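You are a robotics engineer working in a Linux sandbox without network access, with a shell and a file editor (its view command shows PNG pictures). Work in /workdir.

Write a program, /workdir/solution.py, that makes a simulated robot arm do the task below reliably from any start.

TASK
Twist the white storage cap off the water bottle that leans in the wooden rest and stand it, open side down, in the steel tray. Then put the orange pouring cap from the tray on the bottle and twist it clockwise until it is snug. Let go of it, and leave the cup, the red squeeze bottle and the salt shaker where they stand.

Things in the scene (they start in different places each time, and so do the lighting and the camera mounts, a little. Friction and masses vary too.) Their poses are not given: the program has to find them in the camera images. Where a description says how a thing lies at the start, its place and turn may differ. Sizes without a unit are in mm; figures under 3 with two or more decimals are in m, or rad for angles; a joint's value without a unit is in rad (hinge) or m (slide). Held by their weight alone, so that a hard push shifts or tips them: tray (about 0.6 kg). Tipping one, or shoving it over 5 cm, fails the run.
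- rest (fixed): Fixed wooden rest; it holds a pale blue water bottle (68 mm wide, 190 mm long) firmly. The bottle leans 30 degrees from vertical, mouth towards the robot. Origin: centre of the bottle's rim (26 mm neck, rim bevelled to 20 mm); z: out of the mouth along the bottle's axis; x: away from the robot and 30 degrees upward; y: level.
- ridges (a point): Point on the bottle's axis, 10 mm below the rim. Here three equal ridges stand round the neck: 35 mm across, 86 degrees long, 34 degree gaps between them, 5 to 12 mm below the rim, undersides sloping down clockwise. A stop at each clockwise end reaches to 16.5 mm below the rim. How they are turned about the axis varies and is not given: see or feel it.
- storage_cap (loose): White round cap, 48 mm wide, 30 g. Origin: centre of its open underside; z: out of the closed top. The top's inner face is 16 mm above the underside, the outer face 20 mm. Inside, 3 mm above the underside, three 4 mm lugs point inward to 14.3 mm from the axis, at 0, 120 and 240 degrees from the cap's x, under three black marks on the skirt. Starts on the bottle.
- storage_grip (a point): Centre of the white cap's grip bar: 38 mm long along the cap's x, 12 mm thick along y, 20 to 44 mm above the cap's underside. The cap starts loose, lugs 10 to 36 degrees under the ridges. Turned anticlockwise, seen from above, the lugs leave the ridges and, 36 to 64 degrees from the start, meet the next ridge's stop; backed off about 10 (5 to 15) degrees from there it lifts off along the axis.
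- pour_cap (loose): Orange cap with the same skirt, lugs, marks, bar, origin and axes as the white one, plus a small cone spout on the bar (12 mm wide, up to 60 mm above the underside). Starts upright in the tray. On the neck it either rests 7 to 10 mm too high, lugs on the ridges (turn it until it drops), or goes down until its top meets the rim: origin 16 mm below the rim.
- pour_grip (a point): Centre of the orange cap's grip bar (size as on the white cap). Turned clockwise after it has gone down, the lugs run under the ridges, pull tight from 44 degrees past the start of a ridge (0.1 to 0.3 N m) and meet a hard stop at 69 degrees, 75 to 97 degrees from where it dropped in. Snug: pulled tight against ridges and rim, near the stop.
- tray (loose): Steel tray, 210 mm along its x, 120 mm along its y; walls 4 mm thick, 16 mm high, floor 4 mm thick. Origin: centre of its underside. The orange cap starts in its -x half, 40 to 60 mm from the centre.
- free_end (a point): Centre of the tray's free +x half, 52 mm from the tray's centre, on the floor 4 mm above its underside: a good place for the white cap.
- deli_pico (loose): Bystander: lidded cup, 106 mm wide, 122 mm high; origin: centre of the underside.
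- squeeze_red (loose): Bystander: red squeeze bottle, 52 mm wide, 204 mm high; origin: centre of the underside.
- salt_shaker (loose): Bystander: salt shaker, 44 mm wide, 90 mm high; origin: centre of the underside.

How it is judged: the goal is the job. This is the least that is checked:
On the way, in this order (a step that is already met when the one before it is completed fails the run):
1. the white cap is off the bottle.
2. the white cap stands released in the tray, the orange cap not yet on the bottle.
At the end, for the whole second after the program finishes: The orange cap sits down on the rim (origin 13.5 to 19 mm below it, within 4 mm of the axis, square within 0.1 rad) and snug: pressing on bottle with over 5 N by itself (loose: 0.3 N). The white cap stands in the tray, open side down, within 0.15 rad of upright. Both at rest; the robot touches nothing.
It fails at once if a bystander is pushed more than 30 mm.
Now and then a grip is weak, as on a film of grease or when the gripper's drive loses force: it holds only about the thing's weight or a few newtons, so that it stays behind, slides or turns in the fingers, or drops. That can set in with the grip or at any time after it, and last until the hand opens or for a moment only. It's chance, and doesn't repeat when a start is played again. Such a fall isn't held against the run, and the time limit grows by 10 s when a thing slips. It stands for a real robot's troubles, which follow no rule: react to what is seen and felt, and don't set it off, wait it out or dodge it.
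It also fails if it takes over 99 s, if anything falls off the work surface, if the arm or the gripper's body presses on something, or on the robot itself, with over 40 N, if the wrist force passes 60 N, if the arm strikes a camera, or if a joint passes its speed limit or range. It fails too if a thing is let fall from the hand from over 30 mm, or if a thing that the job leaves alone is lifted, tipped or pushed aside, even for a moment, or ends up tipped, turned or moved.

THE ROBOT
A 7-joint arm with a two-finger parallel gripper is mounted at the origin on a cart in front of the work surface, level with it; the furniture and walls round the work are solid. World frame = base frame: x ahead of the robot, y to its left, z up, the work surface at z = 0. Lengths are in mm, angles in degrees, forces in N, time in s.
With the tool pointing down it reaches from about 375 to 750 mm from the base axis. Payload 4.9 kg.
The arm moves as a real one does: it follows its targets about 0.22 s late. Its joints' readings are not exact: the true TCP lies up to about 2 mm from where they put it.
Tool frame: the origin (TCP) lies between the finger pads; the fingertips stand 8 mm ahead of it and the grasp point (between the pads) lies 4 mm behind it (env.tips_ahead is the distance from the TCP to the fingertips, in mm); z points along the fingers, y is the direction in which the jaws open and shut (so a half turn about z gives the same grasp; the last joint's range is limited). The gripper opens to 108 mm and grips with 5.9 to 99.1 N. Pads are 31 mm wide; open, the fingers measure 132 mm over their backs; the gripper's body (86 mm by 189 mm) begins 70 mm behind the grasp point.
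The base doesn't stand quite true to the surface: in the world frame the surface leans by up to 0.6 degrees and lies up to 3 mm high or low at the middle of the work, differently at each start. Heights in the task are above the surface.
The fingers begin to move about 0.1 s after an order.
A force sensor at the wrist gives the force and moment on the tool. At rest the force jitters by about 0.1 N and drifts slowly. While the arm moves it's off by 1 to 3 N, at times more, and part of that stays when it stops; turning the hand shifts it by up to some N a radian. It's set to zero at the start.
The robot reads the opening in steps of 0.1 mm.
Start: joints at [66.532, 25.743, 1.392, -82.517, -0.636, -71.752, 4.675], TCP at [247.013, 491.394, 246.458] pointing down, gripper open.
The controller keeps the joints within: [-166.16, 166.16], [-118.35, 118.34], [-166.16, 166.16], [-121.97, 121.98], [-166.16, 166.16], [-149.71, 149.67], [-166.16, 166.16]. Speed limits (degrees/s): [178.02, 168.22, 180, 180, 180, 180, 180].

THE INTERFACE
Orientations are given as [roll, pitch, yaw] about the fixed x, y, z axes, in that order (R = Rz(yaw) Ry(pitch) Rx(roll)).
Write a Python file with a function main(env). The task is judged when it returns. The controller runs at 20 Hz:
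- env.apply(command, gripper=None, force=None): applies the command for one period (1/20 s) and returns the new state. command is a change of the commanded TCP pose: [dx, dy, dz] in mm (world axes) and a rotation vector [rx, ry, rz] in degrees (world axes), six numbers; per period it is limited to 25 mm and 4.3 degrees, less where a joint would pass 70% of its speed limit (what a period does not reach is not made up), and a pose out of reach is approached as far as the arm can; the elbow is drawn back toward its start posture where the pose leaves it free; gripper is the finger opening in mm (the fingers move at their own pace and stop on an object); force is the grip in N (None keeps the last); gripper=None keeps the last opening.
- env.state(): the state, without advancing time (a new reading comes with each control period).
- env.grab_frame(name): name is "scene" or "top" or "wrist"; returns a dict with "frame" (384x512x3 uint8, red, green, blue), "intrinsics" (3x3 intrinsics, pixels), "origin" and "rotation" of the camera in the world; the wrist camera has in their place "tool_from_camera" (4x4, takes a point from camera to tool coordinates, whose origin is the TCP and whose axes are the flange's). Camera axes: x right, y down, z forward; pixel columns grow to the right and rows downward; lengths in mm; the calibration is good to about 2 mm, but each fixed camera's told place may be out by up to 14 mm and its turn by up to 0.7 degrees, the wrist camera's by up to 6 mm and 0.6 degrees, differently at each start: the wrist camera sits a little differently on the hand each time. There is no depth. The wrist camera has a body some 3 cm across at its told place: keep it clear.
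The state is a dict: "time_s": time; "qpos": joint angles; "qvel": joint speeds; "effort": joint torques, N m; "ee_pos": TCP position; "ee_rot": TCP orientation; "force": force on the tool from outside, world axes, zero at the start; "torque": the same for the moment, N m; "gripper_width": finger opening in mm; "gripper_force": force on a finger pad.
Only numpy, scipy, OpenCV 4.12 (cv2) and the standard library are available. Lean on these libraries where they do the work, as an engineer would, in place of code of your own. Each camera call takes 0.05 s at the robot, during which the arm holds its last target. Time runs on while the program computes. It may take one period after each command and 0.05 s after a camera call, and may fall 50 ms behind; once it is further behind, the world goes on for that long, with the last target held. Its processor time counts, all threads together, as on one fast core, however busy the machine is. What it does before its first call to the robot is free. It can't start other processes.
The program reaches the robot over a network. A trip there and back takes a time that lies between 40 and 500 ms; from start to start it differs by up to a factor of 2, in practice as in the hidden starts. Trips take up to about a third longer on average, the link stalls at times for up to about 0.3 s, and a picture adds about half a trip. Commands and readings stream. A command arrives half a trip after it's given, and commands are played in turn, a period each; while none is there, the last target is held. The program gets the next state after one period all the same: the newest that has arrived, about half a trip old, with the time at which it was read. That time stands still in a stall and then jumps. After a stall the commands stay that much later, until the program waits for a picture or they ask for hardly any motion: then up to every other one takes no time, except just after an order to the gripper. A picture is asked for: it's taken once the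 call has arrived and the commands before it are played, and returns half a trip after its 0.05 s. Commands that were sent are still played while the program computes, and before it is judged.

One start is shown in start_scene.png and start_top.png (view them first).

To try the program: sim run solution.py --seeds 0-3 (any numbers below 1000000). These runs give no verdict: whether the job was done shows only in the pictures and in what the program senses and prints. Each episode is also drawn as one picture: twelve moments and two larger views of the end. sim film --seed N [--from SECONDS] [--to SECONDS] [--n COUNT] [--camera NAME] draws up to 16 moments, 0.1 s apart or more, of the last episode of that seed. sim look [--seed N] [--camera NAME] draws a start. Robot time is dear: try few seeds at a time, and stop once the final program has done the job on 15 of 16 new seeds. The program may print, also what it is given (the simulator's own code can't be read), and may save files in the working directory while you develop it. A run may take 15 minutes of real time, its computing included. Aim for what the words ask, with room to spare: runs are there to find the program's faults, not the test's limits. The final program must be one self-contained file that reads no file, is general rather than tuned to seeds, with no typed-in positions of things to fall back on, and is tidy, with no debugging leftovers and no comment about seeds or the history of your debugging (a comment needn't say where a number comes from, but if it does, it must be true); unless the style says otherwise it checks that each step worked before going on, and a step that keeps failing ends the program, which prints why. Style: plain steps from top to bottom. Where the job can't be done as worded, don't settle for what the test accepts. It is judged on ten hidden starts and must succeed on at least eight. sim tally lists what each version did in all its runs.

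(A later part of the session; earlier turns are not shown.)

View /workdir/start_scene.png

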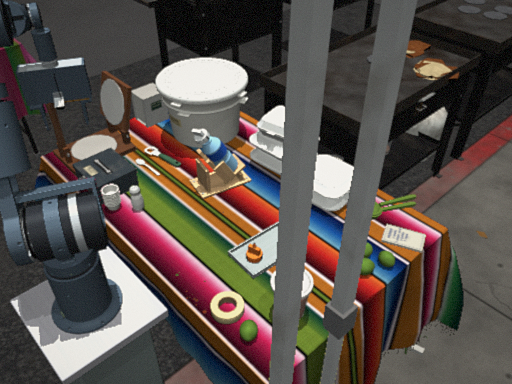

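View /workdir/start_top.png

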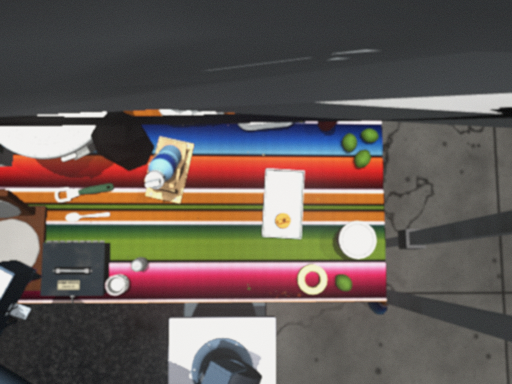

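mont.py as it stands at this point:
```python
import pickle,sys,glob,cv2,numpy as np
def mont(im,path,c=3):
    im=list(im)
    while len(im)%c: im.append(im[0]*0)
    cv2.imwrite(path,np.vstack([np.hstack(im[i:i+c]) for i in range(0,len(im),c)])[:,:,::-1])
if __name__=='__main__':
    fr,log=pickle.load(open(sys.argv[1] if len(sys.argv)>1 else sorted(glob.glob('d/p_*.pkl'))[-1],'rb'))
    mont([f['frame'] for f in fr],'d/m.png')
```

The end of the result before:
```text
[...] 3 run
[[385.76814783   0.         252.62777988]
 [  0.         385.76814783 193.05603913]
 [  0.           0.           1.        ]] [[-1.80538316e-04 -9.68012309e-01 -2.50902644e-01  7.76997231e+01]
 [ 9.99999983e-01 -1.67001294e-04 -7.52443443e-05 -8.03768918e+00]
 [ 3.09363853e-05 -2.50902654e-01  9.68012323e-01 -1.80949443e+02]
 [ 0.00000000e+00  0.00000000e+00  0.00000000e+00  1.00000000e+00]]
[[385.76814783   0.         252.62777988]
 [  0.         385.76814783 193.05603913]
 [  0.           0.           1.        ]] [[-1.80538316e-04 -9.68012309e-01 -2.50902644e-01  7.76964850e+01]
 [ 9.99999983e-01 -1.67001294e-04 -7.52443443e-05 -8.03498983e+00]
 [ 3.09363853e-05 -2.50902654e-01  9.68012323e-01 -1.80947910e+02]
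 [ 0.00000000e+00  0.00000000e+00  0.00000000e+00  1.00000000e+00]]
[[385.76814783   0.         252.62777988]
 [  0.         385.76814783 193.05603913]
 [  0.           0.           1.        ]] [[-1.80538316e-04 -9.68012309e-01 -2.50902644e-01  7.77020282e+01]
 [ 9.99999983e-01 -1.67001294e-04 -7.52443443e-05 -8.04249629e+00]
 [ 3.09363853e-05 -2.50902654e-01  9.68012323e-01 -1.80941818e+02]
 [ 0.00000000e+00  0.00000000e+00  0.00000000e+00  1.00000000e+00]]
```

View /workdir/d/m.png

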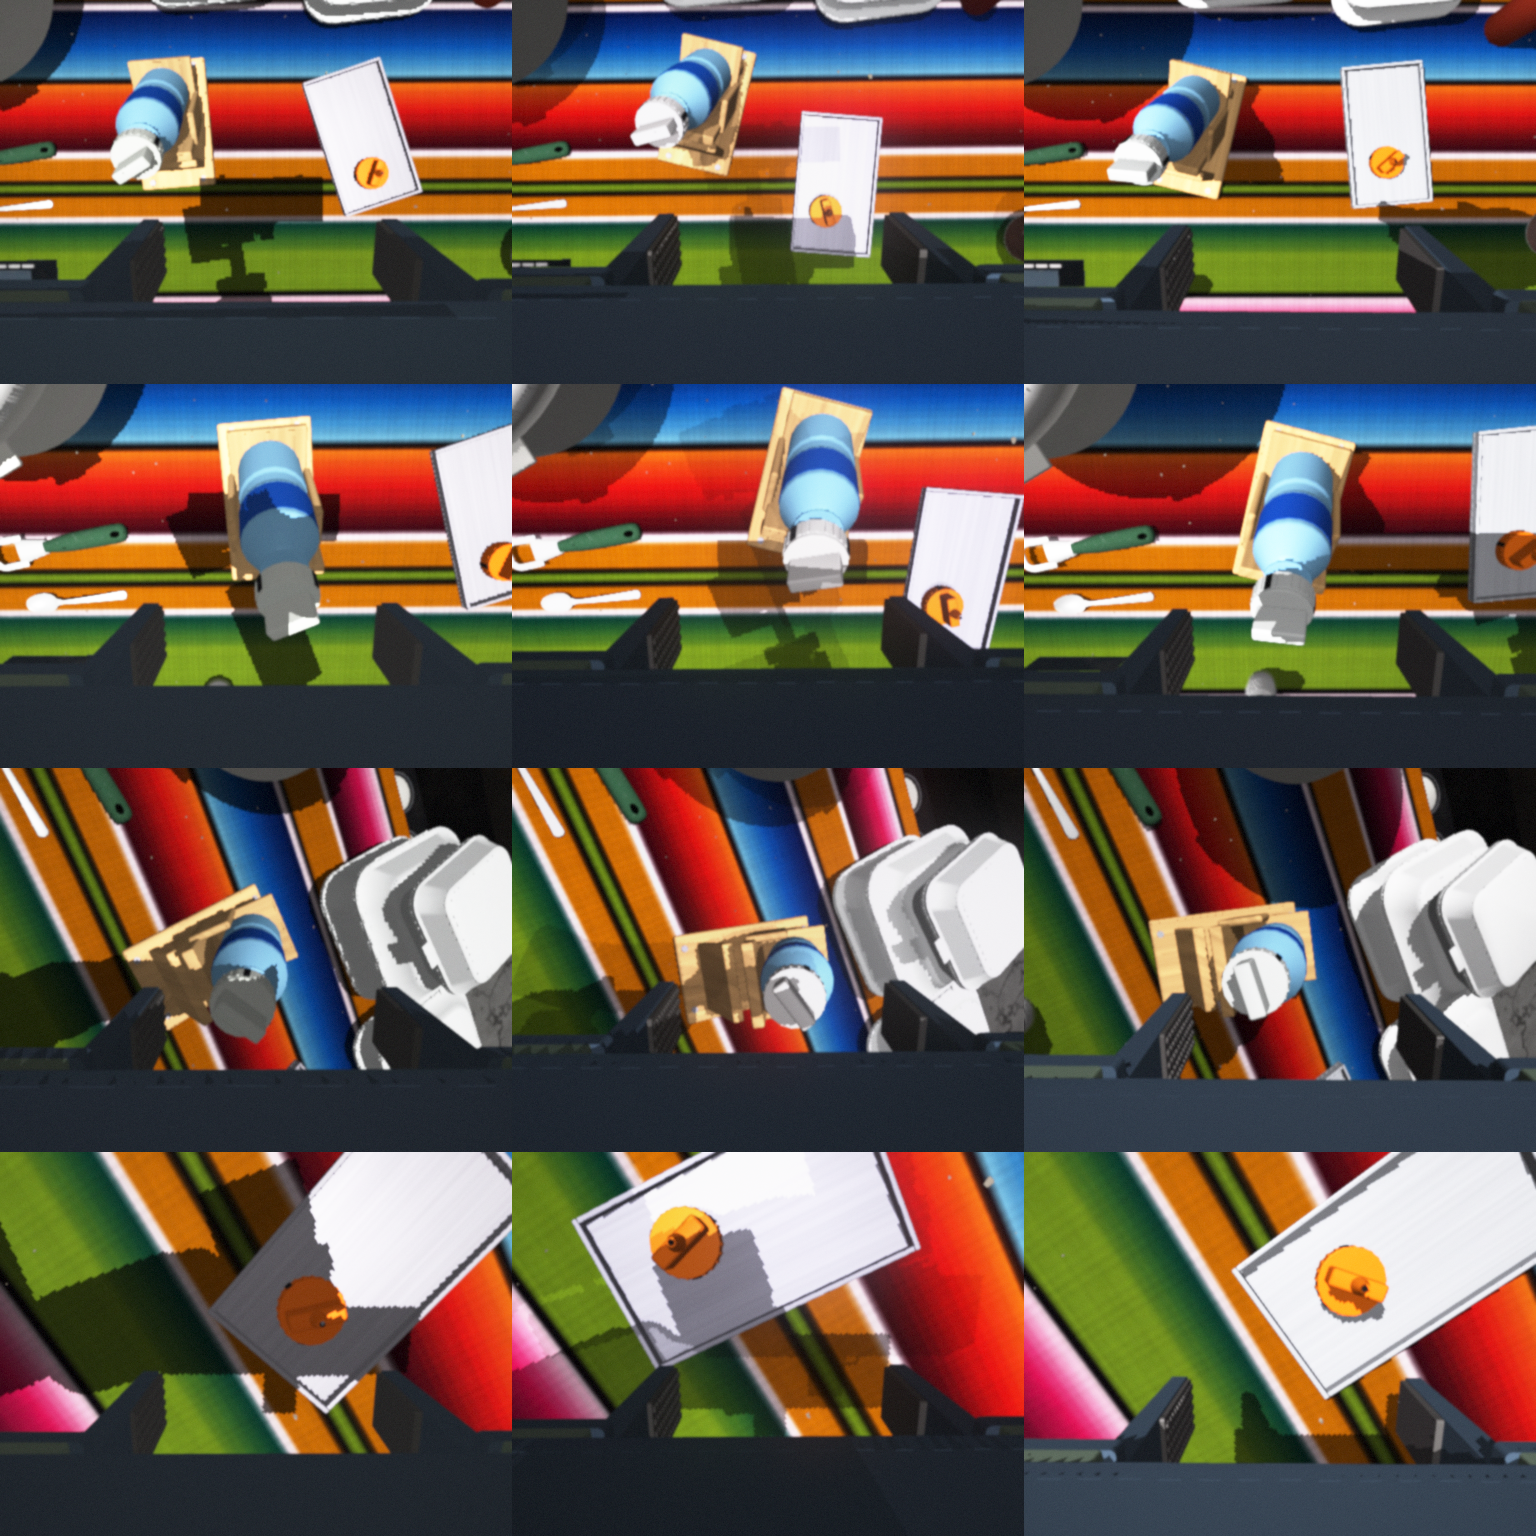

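```bash
cd /workdir; cat > p1_vis.py <<'E'
import cv2
import numpy as np
from scipy.optimize import least_squares
from scipy.spatial import ConvexHull
from scipy.spatial.transform import Rotation

cv2.setNumThreads(1)

LEAN = 30.0                 # bottle axis from the vertical
BOTTLE_LENGTH, BOTTLE_RADIUS = 190.0, 34.0
LABEL_TOP, LABEL_BOTTOM = 70.0, 115.0   # dark band, below the rim
SEAT = 16.0                 # a seated cap's underside, below the rim
TRAY_FLOOR, TRAY_WALL = 4.0, 16.0
TRAY_HALF = (105.0, 60.0)


# ---------------------------------------------------------------- poses (4x4)

def shift(x=0.0, y=0.0, z=0.0):
    T = np.eye(4)
    T[:3, 3] = x, y, z
    return T


def turn(x=0.0, y=0.0, z=0.0):
    """Rotation by a rotation vector in degrees."""
    T = np.eye(4)
    T[:3, :3] = cv2.Rodrigues(np.radians([x, y, z]))[0]
    return T


def nudge(v):
    return shift(*v[:3]) @ turn(*v[3:6])


def inv(T):
    out = np.eye(4)
    out[:3, :3] = T[:3, :3].T
    out[:3, 3] = -T[:3, :3].T @ T[:3, 3]
    return out


def carry(T, points):
    return points @ T[:3, :3].T + T[:3, 3]


def rotvec(T):
    return Rotation.from_matrix(T[:3, :3]).as_rotvec(degrees=True)


def heading(T):
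    """Angle of a pose's x axis about the parent's z."""
    return np.degrees(np.arctan2(T[1, 0], T[0, 0]))


def tilt(T):
    return np.degrees(np.arccos(np.clip(T[2, 2], -1, 1)))


def wrap(angle, period=360.0):
    return (angle + period / 2) % period - period / 2


def rim_pose(x, y, z, yaw):
    return shift(x, y, z) @ turn(z=yaw) @ turn(y=-LEAN)


FLIP = turn(x=180)          # tool looking down a frame's z axis


# ---------------------------------------------------------------- shape models

def ring(r, z, n=40):
    a = np.linspace(0, 2 * np.pi, n, endpoint=False)
    return np.c_[r * np.cos(a), r * np.sin(a), np.full(n, float(z))]


def box(xs, ys, zs):
    return np.array([(x, y, z) for x in xs for y in ys for z in zs], float)


def circle(r, z, n=40):
    """Edge samples: rows of point and tangent."""
    p = ring(r, z, n)
    return np.c_[p, -p[:, 1] / r, p[:, 0] / r, np.zeros(n)]


def line(a, b, n):
    a, b = np.array(a, float), np.array(b, float)
    u = (np.arange(n)[:, None] + 1) / (n + 1)
    return np.c_[a + u * (b - a), np.tile((b - a) / np.linalg.norm(b - a), (n, 1))]


def rectangle(hx, hy, z, nx, ny):
    return np.vstack([line((-hx, s * hy, z), (hx, s * hy, z), nx) for s in (-1, 1)]
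                     + [line((s * hx, -hy, z), (s * hx, hy, z), ny) for s in (-1, 1)])


def on_wall(r, angle, z):
    return r * np.cos(angle), r * np.sin(angle), z


class Shape:
    """Sharp edges, round walls (r0, z0, r1, z1, samples) and the convex solids that hide them."""

    def __init__(self, edges, walls=(), solids=(), slack=0.5):
        self.edges = np.vstack(edges)
        self.walls = walls
        self.solids = [np.unique(ConvexHull(s).equations.round(5), axis=0) for s in solids]
        self.slack = slack

    def visible(self, points, eye):
        seen = np.ones(len(points), bool)
        for planes in self.solids:
            depth = points @ planes[:, :3].T + planes[:, 3] + self.slack
            rate = (eye - points) @ planes[:, :3].T
            t = -depth / np.where(np.abs(rate) < 1e-9, 1e-9, rate)
            enter = np.where(rate < 0, t, 0).max(1)
            leave = np.where(rate >= 0, t, 1).min(1)
            seen &= np.maximum(enter, 0) >= leave
        return seen

    def outline(self, eye):
        """The edge samples that can be seen from eye (in the shape's frame)."""
        parts = [self.edges]
        bearing, reach = np.arctan2(eye[1], eye[0]), np.hypot(eye[0], eye[1])
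        for r0, z0, r1, z1, n in self.walls:
            r = r0 + (r1 - r0) * (eye[2] - z0) / (z1 - z0)
            if abs(r) < reach:
                half = np.arccos(r / reach)
                parts += [line(on_wall(r0, a, z0), on_wall(r1, a, z1), n)
                          for a in (bearing - half, bearing + half)]
        samples = np.vstack(parts)
        return samples[self.visible(samples[:, :3], eye)]


MARKS = np.radians([0, 120, 240])
MARK_HALF = 0.1


def cap_shape(spout):
    edges = [circle(24, 0.5), circle(24, 19.5, 56), rectangle(19, 6, 43.6, 9, 3)]
    edges += [line((-19, y, 20), (19, y, 20), 6) for y in (-6, 6)]
    edges += [line((x, y, 20), (x, y, 44), 4) for x in (-18.8, 18.8) for y in (-5.8, 5.8)]
    edges += [line(on_wall(24.5, a + s, 2), on_wall(24.5, a + s, 16), 4)
              for a in MARKS for s in (-MARK_HALF, MARK_HALF)]
    walls = [(24, 0, 24, 20, 4)]
    solids = [np.vstack([ring(24, 0, 24), ring(24, 20, 24)]), box((-19, 19), (-6, 6), (15, 44))]
    if spout:
        walls.append((6, 44, 3, 60, 4))
        solids.append(np.vstack([ring(6, 43, 12), ring(3, 60, 12)]))
    return Shape(edges, walls, solids)


WHITE_CAP, ORANGE_CAP = cap_shape(False), cap_shape(True)
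BOTTLE = Shape(
    [circle(BOTTLE_RADIUS, -LABEL_TOP, 60), circle(BOTTLE_RADIUS, -LABEL_BOTTOM, 60)],
    [(BOTTLE_RADIUS, -LABEL_BOTTOM, BOTTLE_RADIUS, -58, 14)],
    [np.vstack([ring(BOTTLE_RADIUS, -BOTTLE_LENGTH, 24), ring(BOTTLE_RADIUS, -55, 24), ring(15, -25, 24)]),
     np.vstack([ring(27, -SEAT, 16), ring(27, 30, 16)])])
TRAY = Shape([rectangle(*TRAY_HALF, TRAY_WALL, 24, 14)])


# ---------------------------------------------------------------- pictures

class View:
    """A wrist picture and the tool pose it was taken from. `mount` arguments are the
    six-number correction (mm, degrees) to the camera's told place on the hand."""

    def __init__(self, shot, tool, opening):
        self.rgb = shot["frame"]
        self.K = np.array(shot["intrinsics"], float)
        self.told = np.array(shot["tool_from_camera"], float)
        self.tool, self.opening = tool, opening
        self.tone = cv2.GaussianBlur(np.log(self.rgb.astype(np.float32) + 40), (0, 0), 0.6)
        self.hsv = cv2.cvtColor(cv2.GaussianBlur(self.rgb, (3, 3), 0), cv2.COLOR_RGB2HSV)

    def camera(self, mount):
        return self.tool @ self.told @ nudge(mount)

    def pixels(self, in_camera):
        return in_camera[..., :2] / np.maximum(in_camera[..., 2:], 1) * np.diag(self.K)[:2] + self.K[:2, 2]

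    def project(self, points, mount):
        return self.pixels(carry(inv(self.camera(mount)), points))

    def clear(self, mount, margin):
        """Mask of the pixels that the hand does not cover."""
        mask = np.zeros(self.rgb.shape[:2], np.uint8)
        mask[3:-3, 3:-3] = 1
        half = self.opening / 2
        parts = [box((-45, 45), (-95, 95), (-110, -72))]
        for s in (-1, 1):
            parts.append(np.vstack([box((-16, 16), (s * half, s * (half + 8)), (8,)),
                                    box((-18, 18), (s * half, s * (half + 22)), (-75,))]))
        for part in parts:
            hull = cv2.convexHull(self.project(carry(self.tool, part), mount).astype(np.int32))
            cv2.fillConvexPoly(mask, hull, 0)
        return cv2.erode(mask, np.ones((2 * margin + 1,) * 2, np.uint8)).astype(np.float32)

    def colour(self, name):
        h, s, v = (self.hsv[..., i] for i in range(3))
        mask = {"white": (s < 45) & (v > 60),
                "orange": (h > 4) & (h < 26) & (s > 130) & (v > 60),
                "pale blue": (h > 85) & (h < 108) & (s > 35) & (s < 150) & (v > 70),
                "dark blue": (h > 105) & (h < 125) & (s > 150)}[name]
        return mask.astype(np.float32)


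def sample(image, uv):
    """Bilinear image values at pixel positions (..., 2); zero outside."""
    grid = np.ascontiguousarray(uv.reshape(len(uv), -1, 2), np.float32)
    return cv2.remap(image, grid, None, cv2.INTER_LINEAR).reshape(uv.shape[:-1] + image.shape[2:])


def edge_profiles(view, shape, camera_from_shape, clear, offsets):
    """Visible model edge points, their pixels and normals, and the edge strength along each normal."""
    samples = shape.outline(inv(camera_from_shape)[:3, 3])
    points = samples[:, :3]
    uv = view.pixels(carry(camera_from_shape, points))
    along = view.pixels(carry(camera_from_shape, points + samples[:, 3:])) - uv
    along /= np.linalg.norm(along, axis=1, keepdims=True) + 1e-9
    normal = along[:, ::-1] * (1, -1)
    at = uv[:, None] + normal[:, None] * offsets[:, None]
    change = sum(sample(view.tone, at + (0.7 * normal + s * along)[:, None])
                 - sample(view.tone, at + (-0.7 * normal + s * along)[:, None]) for s in (-1, 1))
    keep = sample(clear, uv) > 0.99
    return points[keep], uv[keep], normal[keep], np.linalg.norm(change, axis=2)[keep] / 2


def match_edges(view, shape, camera_from_shape, clear, reach):
    """Pair each model edge point with the best image edge within reach pixels."""
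    offsets = np.arange(-reach - 0.5, reach + 0.6, 0.5)
    points, uv, normal, strength = edge_profiles(view, shape, camera_from_shape, clear, offsets)
    left, mid, right = strength[:, :-2], strength[:, 1:-1], strength[:, 2:]
    merit = np.sqrt(mid) * ((mid >= left) & (mid > right)) * np.exp(-0.7 * (offsets[1:-1] / reach) ** 2)
    rows, best = np.arange(len(points)), merit.argmax(1)
    a, b, c = left[rows, best], mid[rows, best], right[rows, best]
    found = (merit[rows, best] > 0) & (b > 0.04)
    offset = offsets[1:-1][best] + 0.25 * (a - c) / np.minimum(a - 2 * b + c, -1e-6)
    target = (uv * normal).sum(1) + offset
    weight = np.sqrt(np.minimum(b / 0.3, 1))
    return points[found], normal[found], target[found], weight[found], len(points)


def fit(views, shapes, poses, start, spread, mount, mount_spread=0.0, reaches=(5, 3, 2, 1.5)):
    """Fit shapes to the edges in the views. poses(x) gives their poses; x is held near start
    by spread, the camera mount near mount by mount_spread. Each view but the last may shift a
    little, as the arm's readings are not exact. Returns x, mount and each shape's matched share."""
    n, m = len(start), len(views) - 1
    prior = np.r_[start, mount, np.zeros(3 * m)]
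    sigma = np.r_[spread, np.broadcast_to(mount_spread, 6), np.full(3 * m, 0.5)]
    free = sigma > 0

    def values(u):
        x = prior.copy()
        x[free] += u * sigma[free]
        return x

    def relative(u):
        x = values(u)
        placed = poses(x[:n])
        on_hand = inv(views[0].told @ nudge(x[n:n + 6]))
        slips = np.r_[x[n + 6:], 0, 0, 0].reshape(-1, 3)
        cameras = [on_hand @ shift(*slip) @ inv(view.tool) for view, slip in zip(views, slips)]
        return [camera @ pose for camera in cameras for pose in placed]

    def misses(u):
        return [(views[0].pixels(carry(T, points)) * normal).sum(1) - target
                for T, (points, normal, target, _, _) in zip(relative(u), matches)]

    u = np.zeros(free.sum())
    for reach in reaches:
        clear = [view.clear(values(u)[n:n + 6], int(reach) + 2) for view in views]
        pairs = [(view, shape, mask) for view, mask in zip(views, clear) for shape in shapes]
        matches = [match_edges(view, shape, T, mask, reach) for (view, shape, mask), T in zip(pairs, relative(u))]
        weight = np.concatenate([match[3] for match in matches])
        scale = reach / 3

        def residuals(u):
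            miss = np.concatenate(misses(u)) / scale
            return np.r_[weight * scale * np.sign(miss) * np.sqrt(np.log1p(miss ** 2)), u]

        u = least_squares(residuals, u, method="lm", max_nfev=4, x_scale=1.0, ftol=1e-3).x
    close = np.reshape([(np.abs(miss) < 1).sum() for miss in misses(u)], (len(views), -1))
    total = np.reshape([match[4] for match in matches], (len(views), -1))
    x = values(u)
    return x[:n], x[n:n + 6], close.sum(0) / np.maximum(total.sum(0), 20)


def spot_bottle(view, mount):
    """Rough rim pose (x, y, z, yaw): where a white cap, a pale shoulder and a dark band line up."""
    lean = np.radians(LEAN)
    height = BOTTLE_LENGTH * np.cos(lean) + BOTTLE_RADIUS * np.sin(lean) + 10
    parts = [("white", np.vstack([ring(17, 4, 8), ring(0, 26, 1)]), 1.5),
             ("pale blue", np.array([on_wall(30, a, -55) for a in np.radians([-60, -30, 0, 30, 60])]), 1),
             ("dark blue", np.array([on_wall(34, a, -90) for a in np.radians([-50, -25, 0, 25, 50])]), 1),
             ("pale blue", np.array([on_wall(34, a, -150) for a in np.radians([-40, 0, 40])]), 0.7)]
    masks = [cv2.GaussianBlur(view.colour(name), (0, 0), 3) for name, _, _ in parts]
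    places = on_plane(view, mount, np.argwhere(masks[0][::3, ::3] > 0.7)[:, ::-1] * 3.0, height + 4)
    best = (0, None)
    for yaw in range(-45, 46, 5):
        pose = rim_pose(0, 0, -4, yaw)
        score = sum(w * sample(mask, view.project(places[:, None] + carry(pose, points), mount)).mean(1)
                    for mask, (_, points, w) in zip(masks, parts))
        if score.max() > best[0]:
            best = (score.max(), np.r_[places[score.argmax(), :2], height, yaw])
    return best


def on_plane(view, mount, uv, height):
    """World points at the given height that the pixels look at."""
    camera = view.camera(mount)
    rays = np.c_[(uv - view.K[:2, 2]) / np.diag(view.K)[:2], np.ones(len(uv))] @ camera[:3, :3].T
    return camera[:3, 3] + rays * ((height - camera[2, 3]) / rays[:, 2:])
E
cat > vt.py <<'E'
from p1_vis import *
import pickle,time
from mont import mont
np.set_printoptions(precision=2,suppress=True,linewidth=200)
def load(n):
    V=[]
    for f in pickle.load(open(f'd/{n}.pkl','rb'))[0]:
        T=np.eye(4);T[:3,:3]=f['R'];T[:3,3]=f['p'];V.append(View(f,T,107.5))
    return V
def draw(v,shapes,poses,mount,size=160,c=None,out=512):
    cam=v.camera(mount)
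    if c is None: c=v.project(carry(poses[0],np.array([[0,0,10.]])),mount)[0]
    c=np.round(c)+.5; k=out/size
    im=cv2.resize(cv2.getRectSubPix(v.rgb,(size,size),tuple(map(float,c))),(out,out),interpolation=cv2.INTER_CUBIC)
    for s,P in zip(shapes,poses):
        T=inv(cam)@P; uv=v.pixels(carry(T,s.outline(inv(T)[:3,3])[:,:3]))
        for p in (uv-c)*k+(out-1)/2: cv2.circle(im,(int(p[0]*16),int(p[1]*16)),24,(255,0,255),-1,cv2.LINE_AA,4)
    return im
E
cat > t1.py <<'E'
from vt import *
ims=[]
for n in ('s2a','s3a','s4a'):
    V=load(n); t=time.time(); sc,b=spot_bottle(V[0],np.zeros(6)); print(sc,b,time.time()-t)
    P=rim_pose(*b)
    for v in V[:3]: ims.append(draw(v,[BOTTLE,WHITE_CAP],[P,P@shift(z=-16)],np.zeros(6),200,c=v.project(carry(P,np.array([[0,0,-60.]])),np.zeros(6))[0]))
mont(ims,'d/m.png')
E
python3 t1.py
```

View /workdir/d/m.png

```text
3.8720775 [525.31 159.33 191.54   0.  ] 0.12468624114990234
3.9116454 [555.95 146.46 191.54 -20.  ] 0.09921646118164062
4.0433755 [519.01 183.91 191.54 -25.  ] 0.12483477592468262
```

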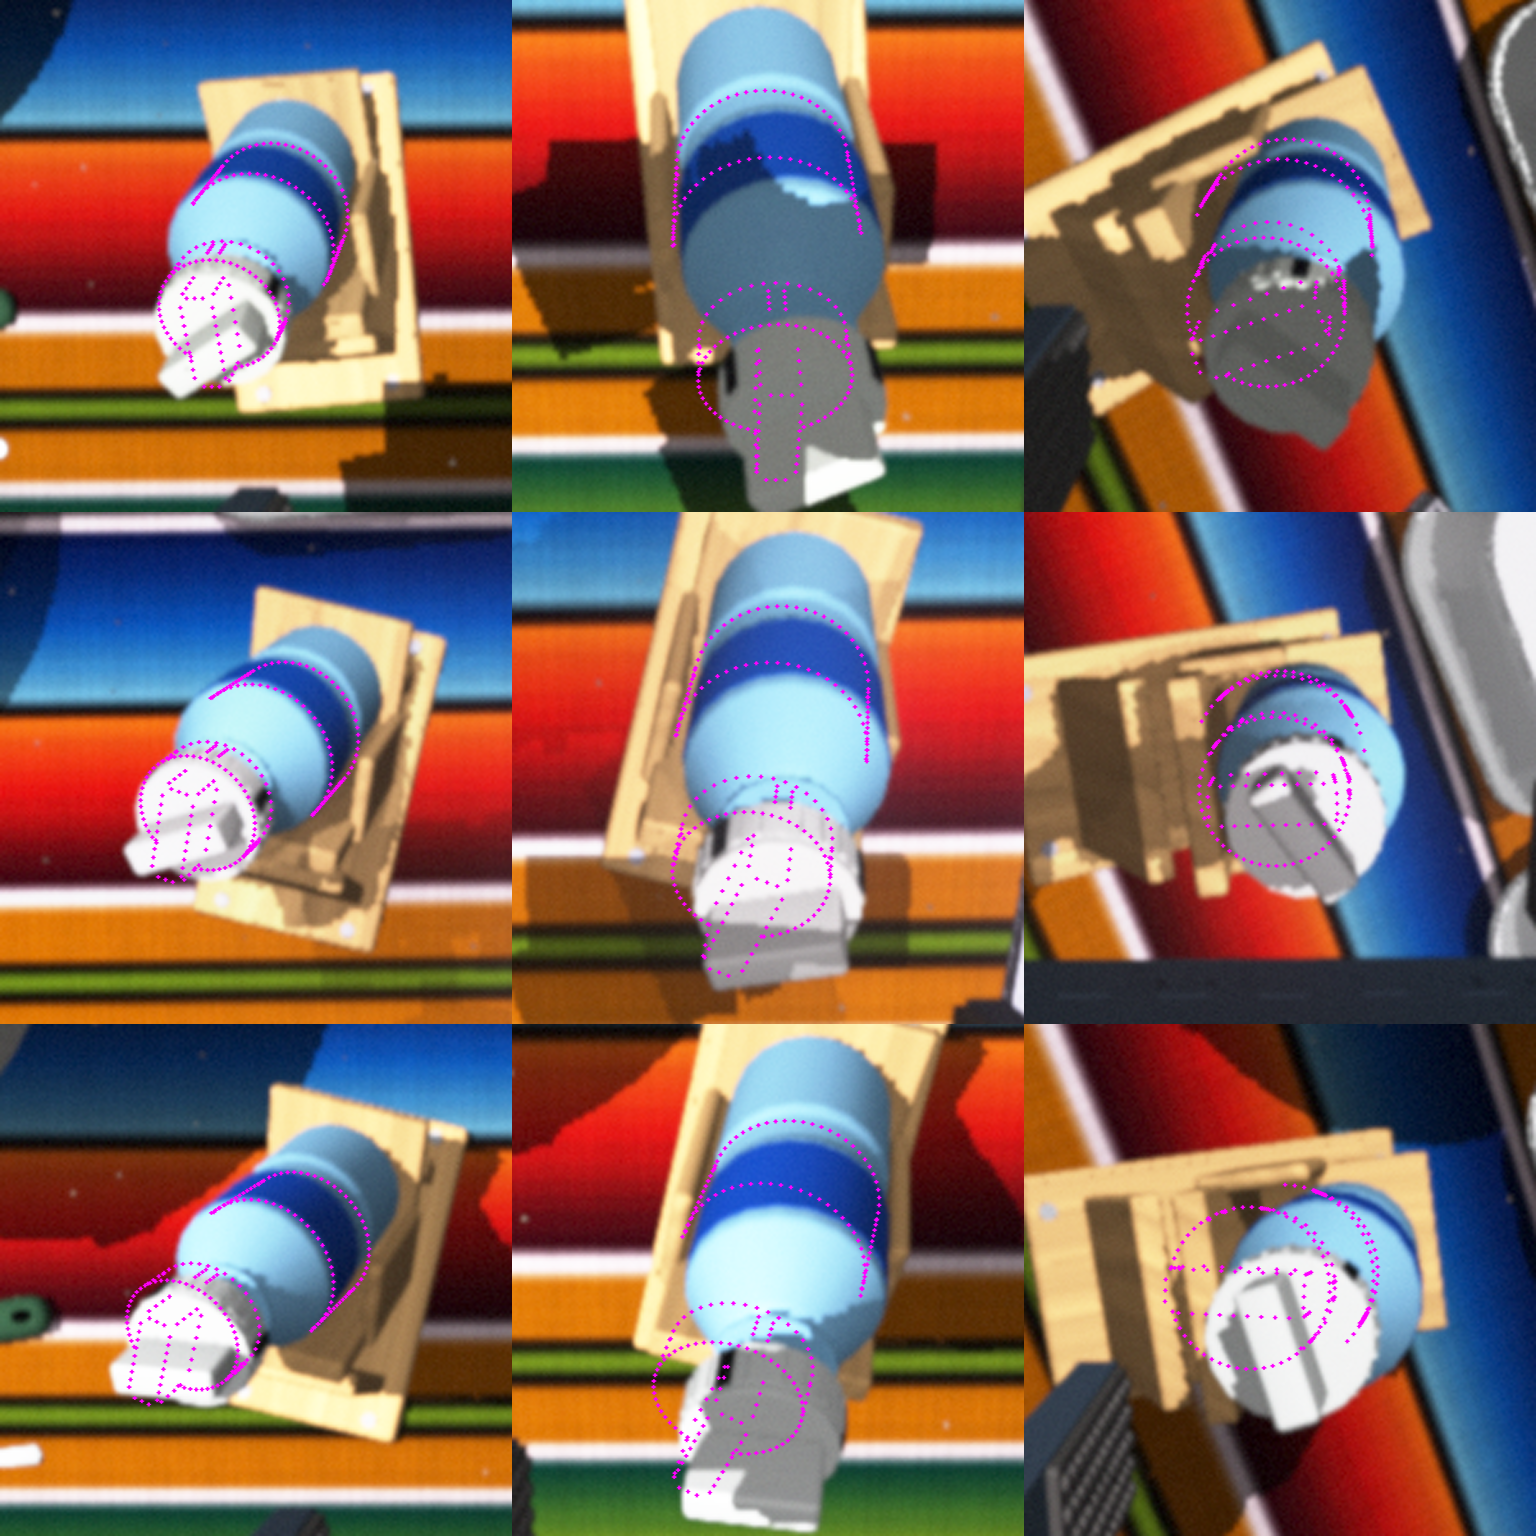

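```bash
cd /workdir; python3 - <<'E'
s=open('p1_vis.py').read()
s=s.replace("""        self.walls = walls
""","""        self.walls, self.corners = walls, solids
""")
s+='''

def cap_template(view, shape, pose, mount, size):
    """The cap's silhouette and its visible black marks, drawn about the pixel of its centre."""
    camera_from_cap = inv(view.camera(mount)) @ pose
    centre = view.pixels(carry(camera_from_cap, CAP_CENTRE))

    def paint(image, points):
        uv = (view.pixels(carry(camera_from_cap, points)) - centre + size) * 16
        cv2.fillConvexPoly(image, cv2.convexHull(uv.astype(np.int32)), 1, cv2.LINE_8, 4)

    body, marks = np.zeros((2, 2 * size + 1, 2 * size + 1), np.uint8)
    for solid in shape.corners:
        paint(body, solid)
    eye = inv(camera_from_cap)[:3, 3]
    for a in MARKS:
        if eye[0] * np.cos(a) + eye[1] * np.sin(a) > 24:
            paint(marks, np.array([on_wall(24, a + s, z) for s in (-0.07, 0.07) for z in (3, 15)]))
    return centre, np.dstack([body * (1 - marks), marks]).astype(np.float32)


def search_cap(views, shape, colour, poses, mount, reach):
    """Slide each candidate pose's template over each view, up to reach pixels.
    Returns the best candidate's index, its centre pixel in each view, and its score (1: perfect)."""
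    scores, centres = np.zeros(len(poses)), np.zeros((len(poses), len(views), 2))
    area = 0.0
    for j, view in enumerate(views):
        in_camera = carry(inv(view.camera(mount)) @ poses[0], CAP_CENTRE)
        scale = view.K[0, 0] / in_camera[2]
        size = int(46 * scale)
        dark = np.clip((95 - view.hsv[..., 2].astype(np.float32)) / 50, 0, 1)
        evidence = np.dstack([2 * view.colour(colour) - 1, 5 * (dark - 0.3)]) * view.clear(mount, 2)[..., None]
        middle = np.round(view.pixels(in_camera))
        span = 2 * (size + reach) + 1
        window = cv2.warpAffine(evidence, np.c_[np.eye(2), size + reach - middle], (span, span))
        for i, pose in enumerate(poses):
            _, template = cap_template(view, shape, pose, mount, size)
            _, score, _, at = cv2.minMaxLoc(cv2.matchTemplate(window, template, cv2.TM_CCORR))
            scores[i] += score / scale ** 2
            centres[i, j] = middle + at - reach
        area += template[..., 0].sum() / scale ** 2
    best = scores.argmax()
    return best, centres[best], scores[best] / area


def triangulate(views, centres, point, spread, mount, mount_spread):
    """The world point, and the camera mount, that explain one pixel in each view."""
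    def residuals(u):
        p, m = point + u[:3] * spread, mount + u[3:] * mount_spread
        return np.r_[np.ravel([view.project(p, m) for view in views] - centres), u]

    u = least_squares(residuals, np.zeros(9), method="lm").x
    return point + u[:3] * spread, mount + u[3:] * mount_spread


def rough_cap(views, shape, colour, pose, spread, mount, mount_spread):
    """From a cap's rough place and axis to its place and turn, near enough for the edge fit."""
    for spins, reach in ((np.arange(0, 360, 12), 32), (np.arange(-12, 13, 3), 8)):
        poses = [pose @ turn(z=spin) for spin in spins]
        best, centres, score = search_cap(views, shape, colour, poses, mount, reach)
        before = carry(pose, CAP_CENTRE)
        after, mount = triangulate(views, centres, before, spread, mount, mount_spread)
        pose = shift(*(after - before)) @ poses[best]
    return pose, mount, score
'''
s=s.replace("MARK_HALF = 0.1\n","MARK_HALF = 0.1\nCAP_CENTRE = np.array([0.0, 0.0, 15.0])\n")
s=s.replace("70.0, 115.0","65.0, 102.0")
open('p1_vis.py','w').write(s)
E
cat > t1.py <<'E'
from vt import *
MS=np.array([3,3,3,.4,.4,.4])
ims=[]
for n in ('s2a','s3a','s4a'):
    V=load(n)[:4]; t=time.time(); sc,b=spot_bottle(V[0],np.zeros(6))
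    P=rim_pose(*b)
    C,m,sc=rough_cap(V,WHITE_CAP,'white',P@shift(z=-16),20,np.zeros(6),MS); print(C[:3,3],m,sc,time.time()-t)
    spin=heading(inv(P)@C); b[:3]=carry(C,np.array([0,0,16.]))
    L=[Shape([circle(34,0,60)],[],[np.vstack([ring(34,-50,24),ring(34,15,24)])]) for _ in (0,1)]
    def poses(x):
        R=rim_pose(*x[:4])@turn(y=x[4]); return [R@shift(x[5],x[6],-16)@turn(z=x[7]),R@shift(z=x[8]),R@shift(z=x[9])]
    x,m,q=fit(V,[WHITE_CAP]+L,poses,np.r_[b,0,0,0,spin,-65,-102],[10,10,10,10,.5,.5,.5,10,10,10],m,MS,(8,5,3,2,1.5)); print(x,m,q,time.time()-t)
    for v in V: ims.append(draw(v,[WHITE_CAP]+L,poses(x),m,150,c=v.project(carry(poses(x)[0],np.array([[0,0,-10.]])),m)[0],out=450))
mont(ims,'d/m.png',4)
E
OMP_NUM_THREADS=1 python3 t1.py
```

View /workdir/d/m.png

```text
[528.95 150.89 200.94] [-1.58 -1.17  1.19  0.21  0.18  0.49] 0.45711254496239634 0.7562618255615234
[ 520.33  151.57  215.38    5.12   -1.25   -1.17    0.29  -61.95  -68.55 -105.86] [-2.25  0.49  2.77  0.18  0.35  0.43] [0.73 0.9  0.94] 1.0448384284973145
[556.4  138.38 203.38] [ 0.66  3.51 -5.03  0.2  -0.23  0.63] 0.6720934038976235 0.7099673748016357
[ 549.6   140.22  218.53  -13.99   -0.85   -1.03    0.32  -61.15  -68.38 -105.84] [ 0.11  3.98 -3.78  0.31 -0.09  0.61] [0.8  0.85 0.89] 1.061349630355835
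[523.08 173.71 202.79] [-1.61 -2.45 -1.99  0.26 -0.28  0.02] 0.4303734732995965 0.7419795989990234
[ 516.82  175.69  217.69  -13.67   -0.86   -1.12    0.1   -79.8   -67.98 -104.99] [-0.64 -2.85 -1.43  0.11 -0.3   0.1 ] [0.72 0.89 0.96] 1.0862016677856445
```

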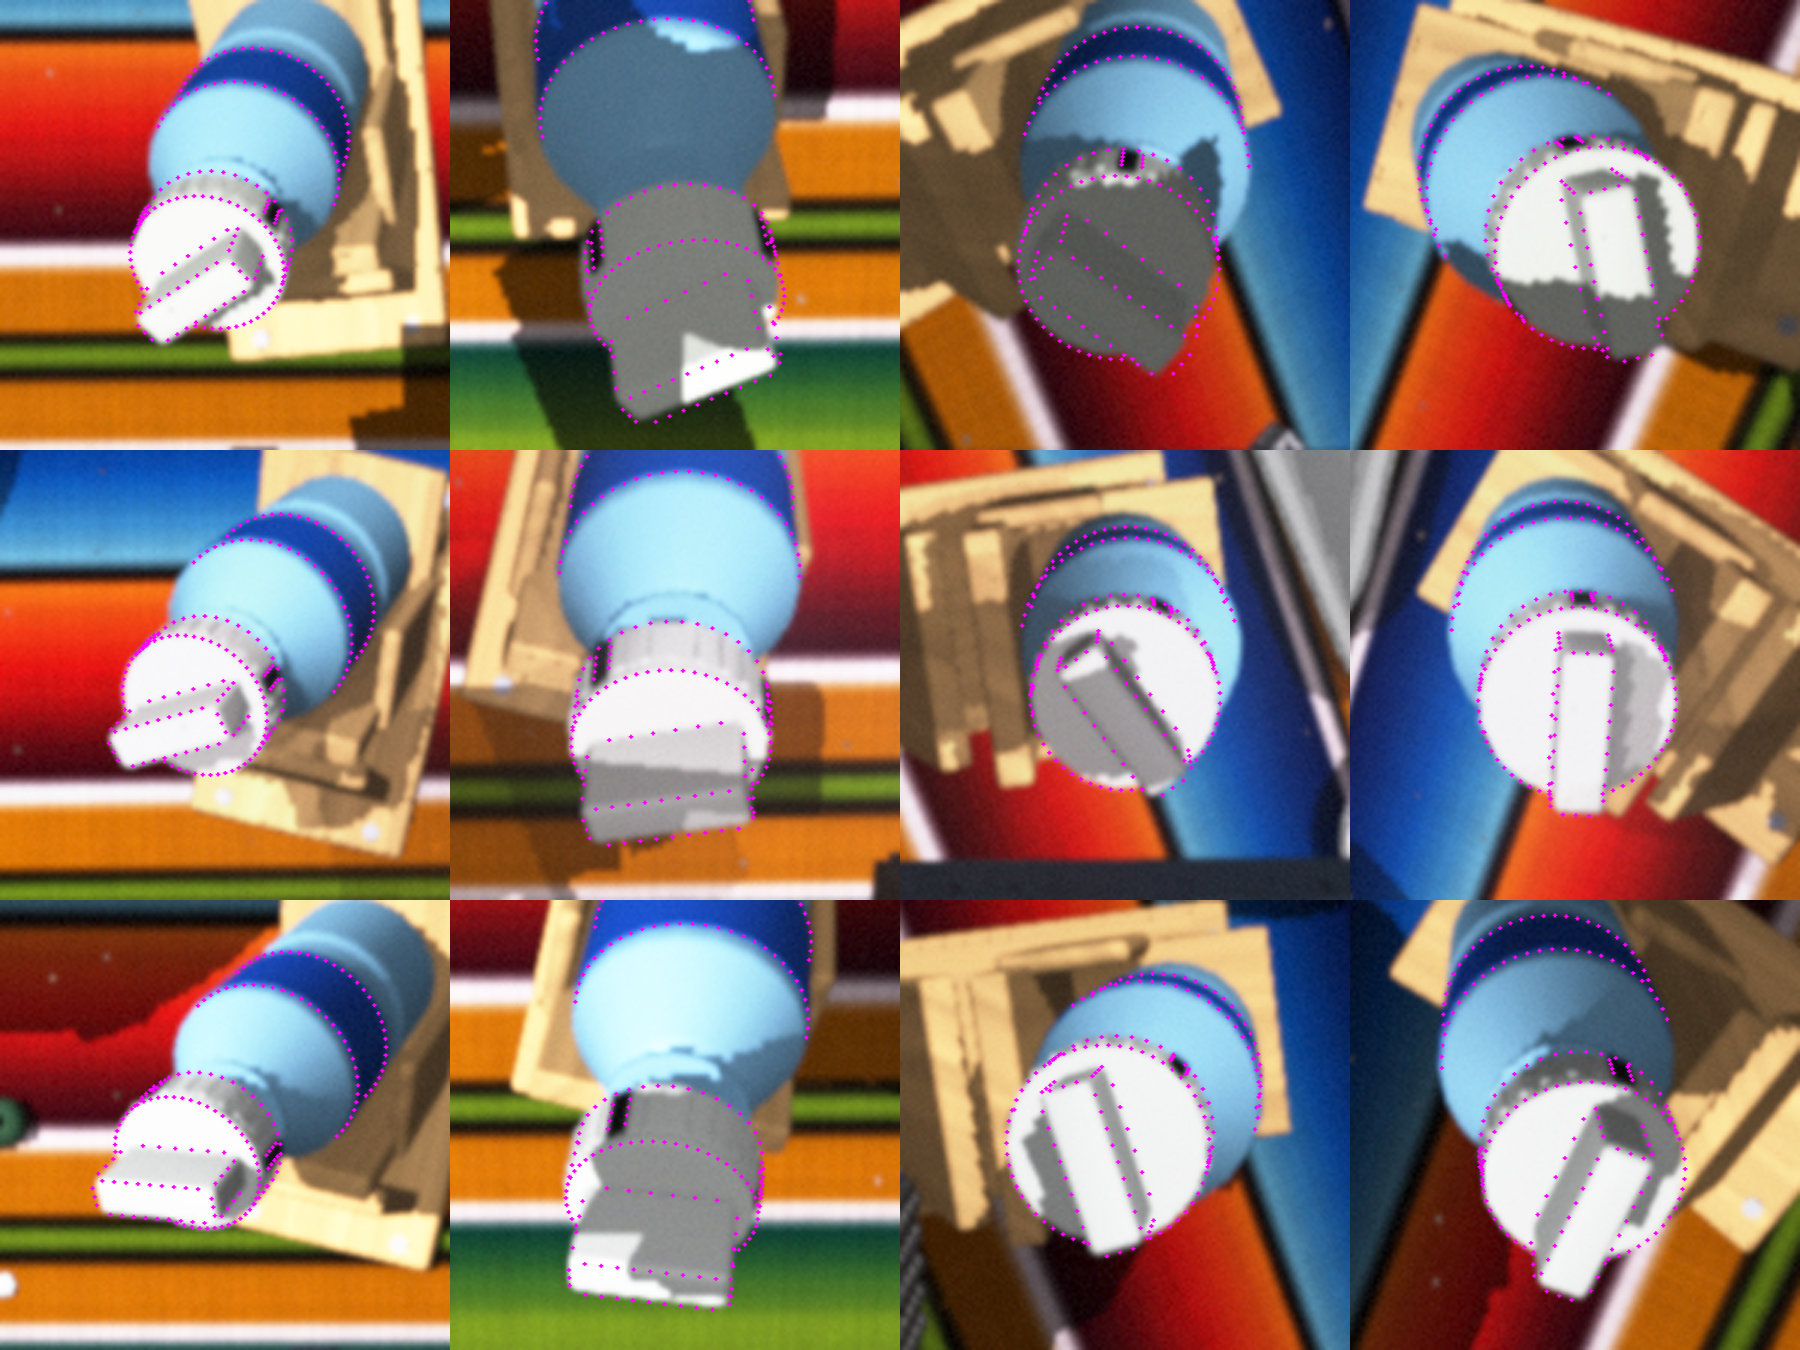

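```bash
cd /workdir; sed -i 's/65.0, 102.0/68.0, 105.5/; s/np.sin(lean) + 10/np.sin(lean) + 35/' p1_vis.py; cat > t1.py <<'E'
from vt import *
MS=np.array([3,3,3,.4,.4,.4])
ims=[]
for n in ('s2a','s3a','s4a'):
    V=load(n)[:4]; t=time.time(); sc,b=spot_bottle(V[0],np.zeros(6))
    P=rim_pose(*b)
    C,m,sc=rough_cap(V,WHITE_CAP,'white',P@shift(z=-16),20,np.zeros(6),MS); print(C[:3,3],m,sc,time.time()-t)
    spin=heading(inv(P)@C); b[:3]=carry(C,np.array([0,0,16.]))
    L=[Shape([circle(34,0,60)],[],[np.vstack([ring(34,-50,24),ring(34,15,24)])]) for _ in (0,1)]
    def poses(x):
        R=rim_pose(*x[:4])@turn(y=x[4]); return [R@shift(x[5],x[6],0)@turn(x[10],x[11])@shift(z=-16)@turn(z=x[7]),R@shift(z=x[8]),R@shift(z=x[9])]
    x,m,q=fit(V,[WHITE_CAP]+L,poses,np.r_[b,0,0,0,spin,-68,-105,0,0],[10,10,10,10,.5,1,1,10,10,10,3,3],m,MS,(8,5,3,3,2,2,1.5)); print(x,m,q,time.time()-t)
    for v in V:
        if n=='s2a': ims.append(draw(v,[WHITE_CAP]+L,poses(x),m,150,c=v.project(carry(poses(x)[0],np.array([[0,0,-10.]])),m)[0],out=450))
    for v in V:
        v.rgb=(np.dstack([v.colour('white'),v.hsv[...,1]/255,v.colour('pale blue')])*255).astype(np.uint8)
        if n!='s3a': ims.append(draw(v,[],poses(x),m,150,c=v.project(carry(poses(x)[0],np.array([[0,0,-10.]])),m)[0],out=450))
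mont(ims,'d/m.png',4)
E
OMP_NUM_THREADS=1 python3 t1.py
```

View /workdir/d/m.png

```text
[526.75 152.03 200.26] [-0.7  -0.16  1.43  0.07  0.14  0.24] 0.5036368716822137 0.5979576110839844
[ 521.72  151.99  215.41    4.79   -0.52   -2.77   -0.01  -62.21  -66.62 -104.55    1.34   -0.76] [-1.13  0.06  3.48  0.11  0.18  0.42] [0.76 0.95 0.96] 1.065514326095581
[556.71 137.98 202.39] [ 0.99  1.99 -4.11  0.13 -0.18  0.32] 0.6680359046081896 0.7000107765197754
[ 550.66  140.18  218.57  -14.31   -0.34   -2.15    0.13  -61.36  -67.13 -105.23    1.83    0.27] [ 0.42  3.57 -3.65  0.26 -0.12  0.57] [0.82 0.9  0.91] 1.1518023014068604
[523.14 174.2  203.26] [-1.26 -2.69 -0.54  0.21 -0.21 -0.1 ] 0.5216313226723525 0.7145564556121826
[ 517.97  175.56  217.6   -13.95   -0.39   -2.34    0.15  -80.05  -66.72 -104.19    1.13    0.47] [-0.77 -3.1  -1.01  0.1  -0.28  0.09] [0.77 0.91 0.94] 1.1455671787261963
```

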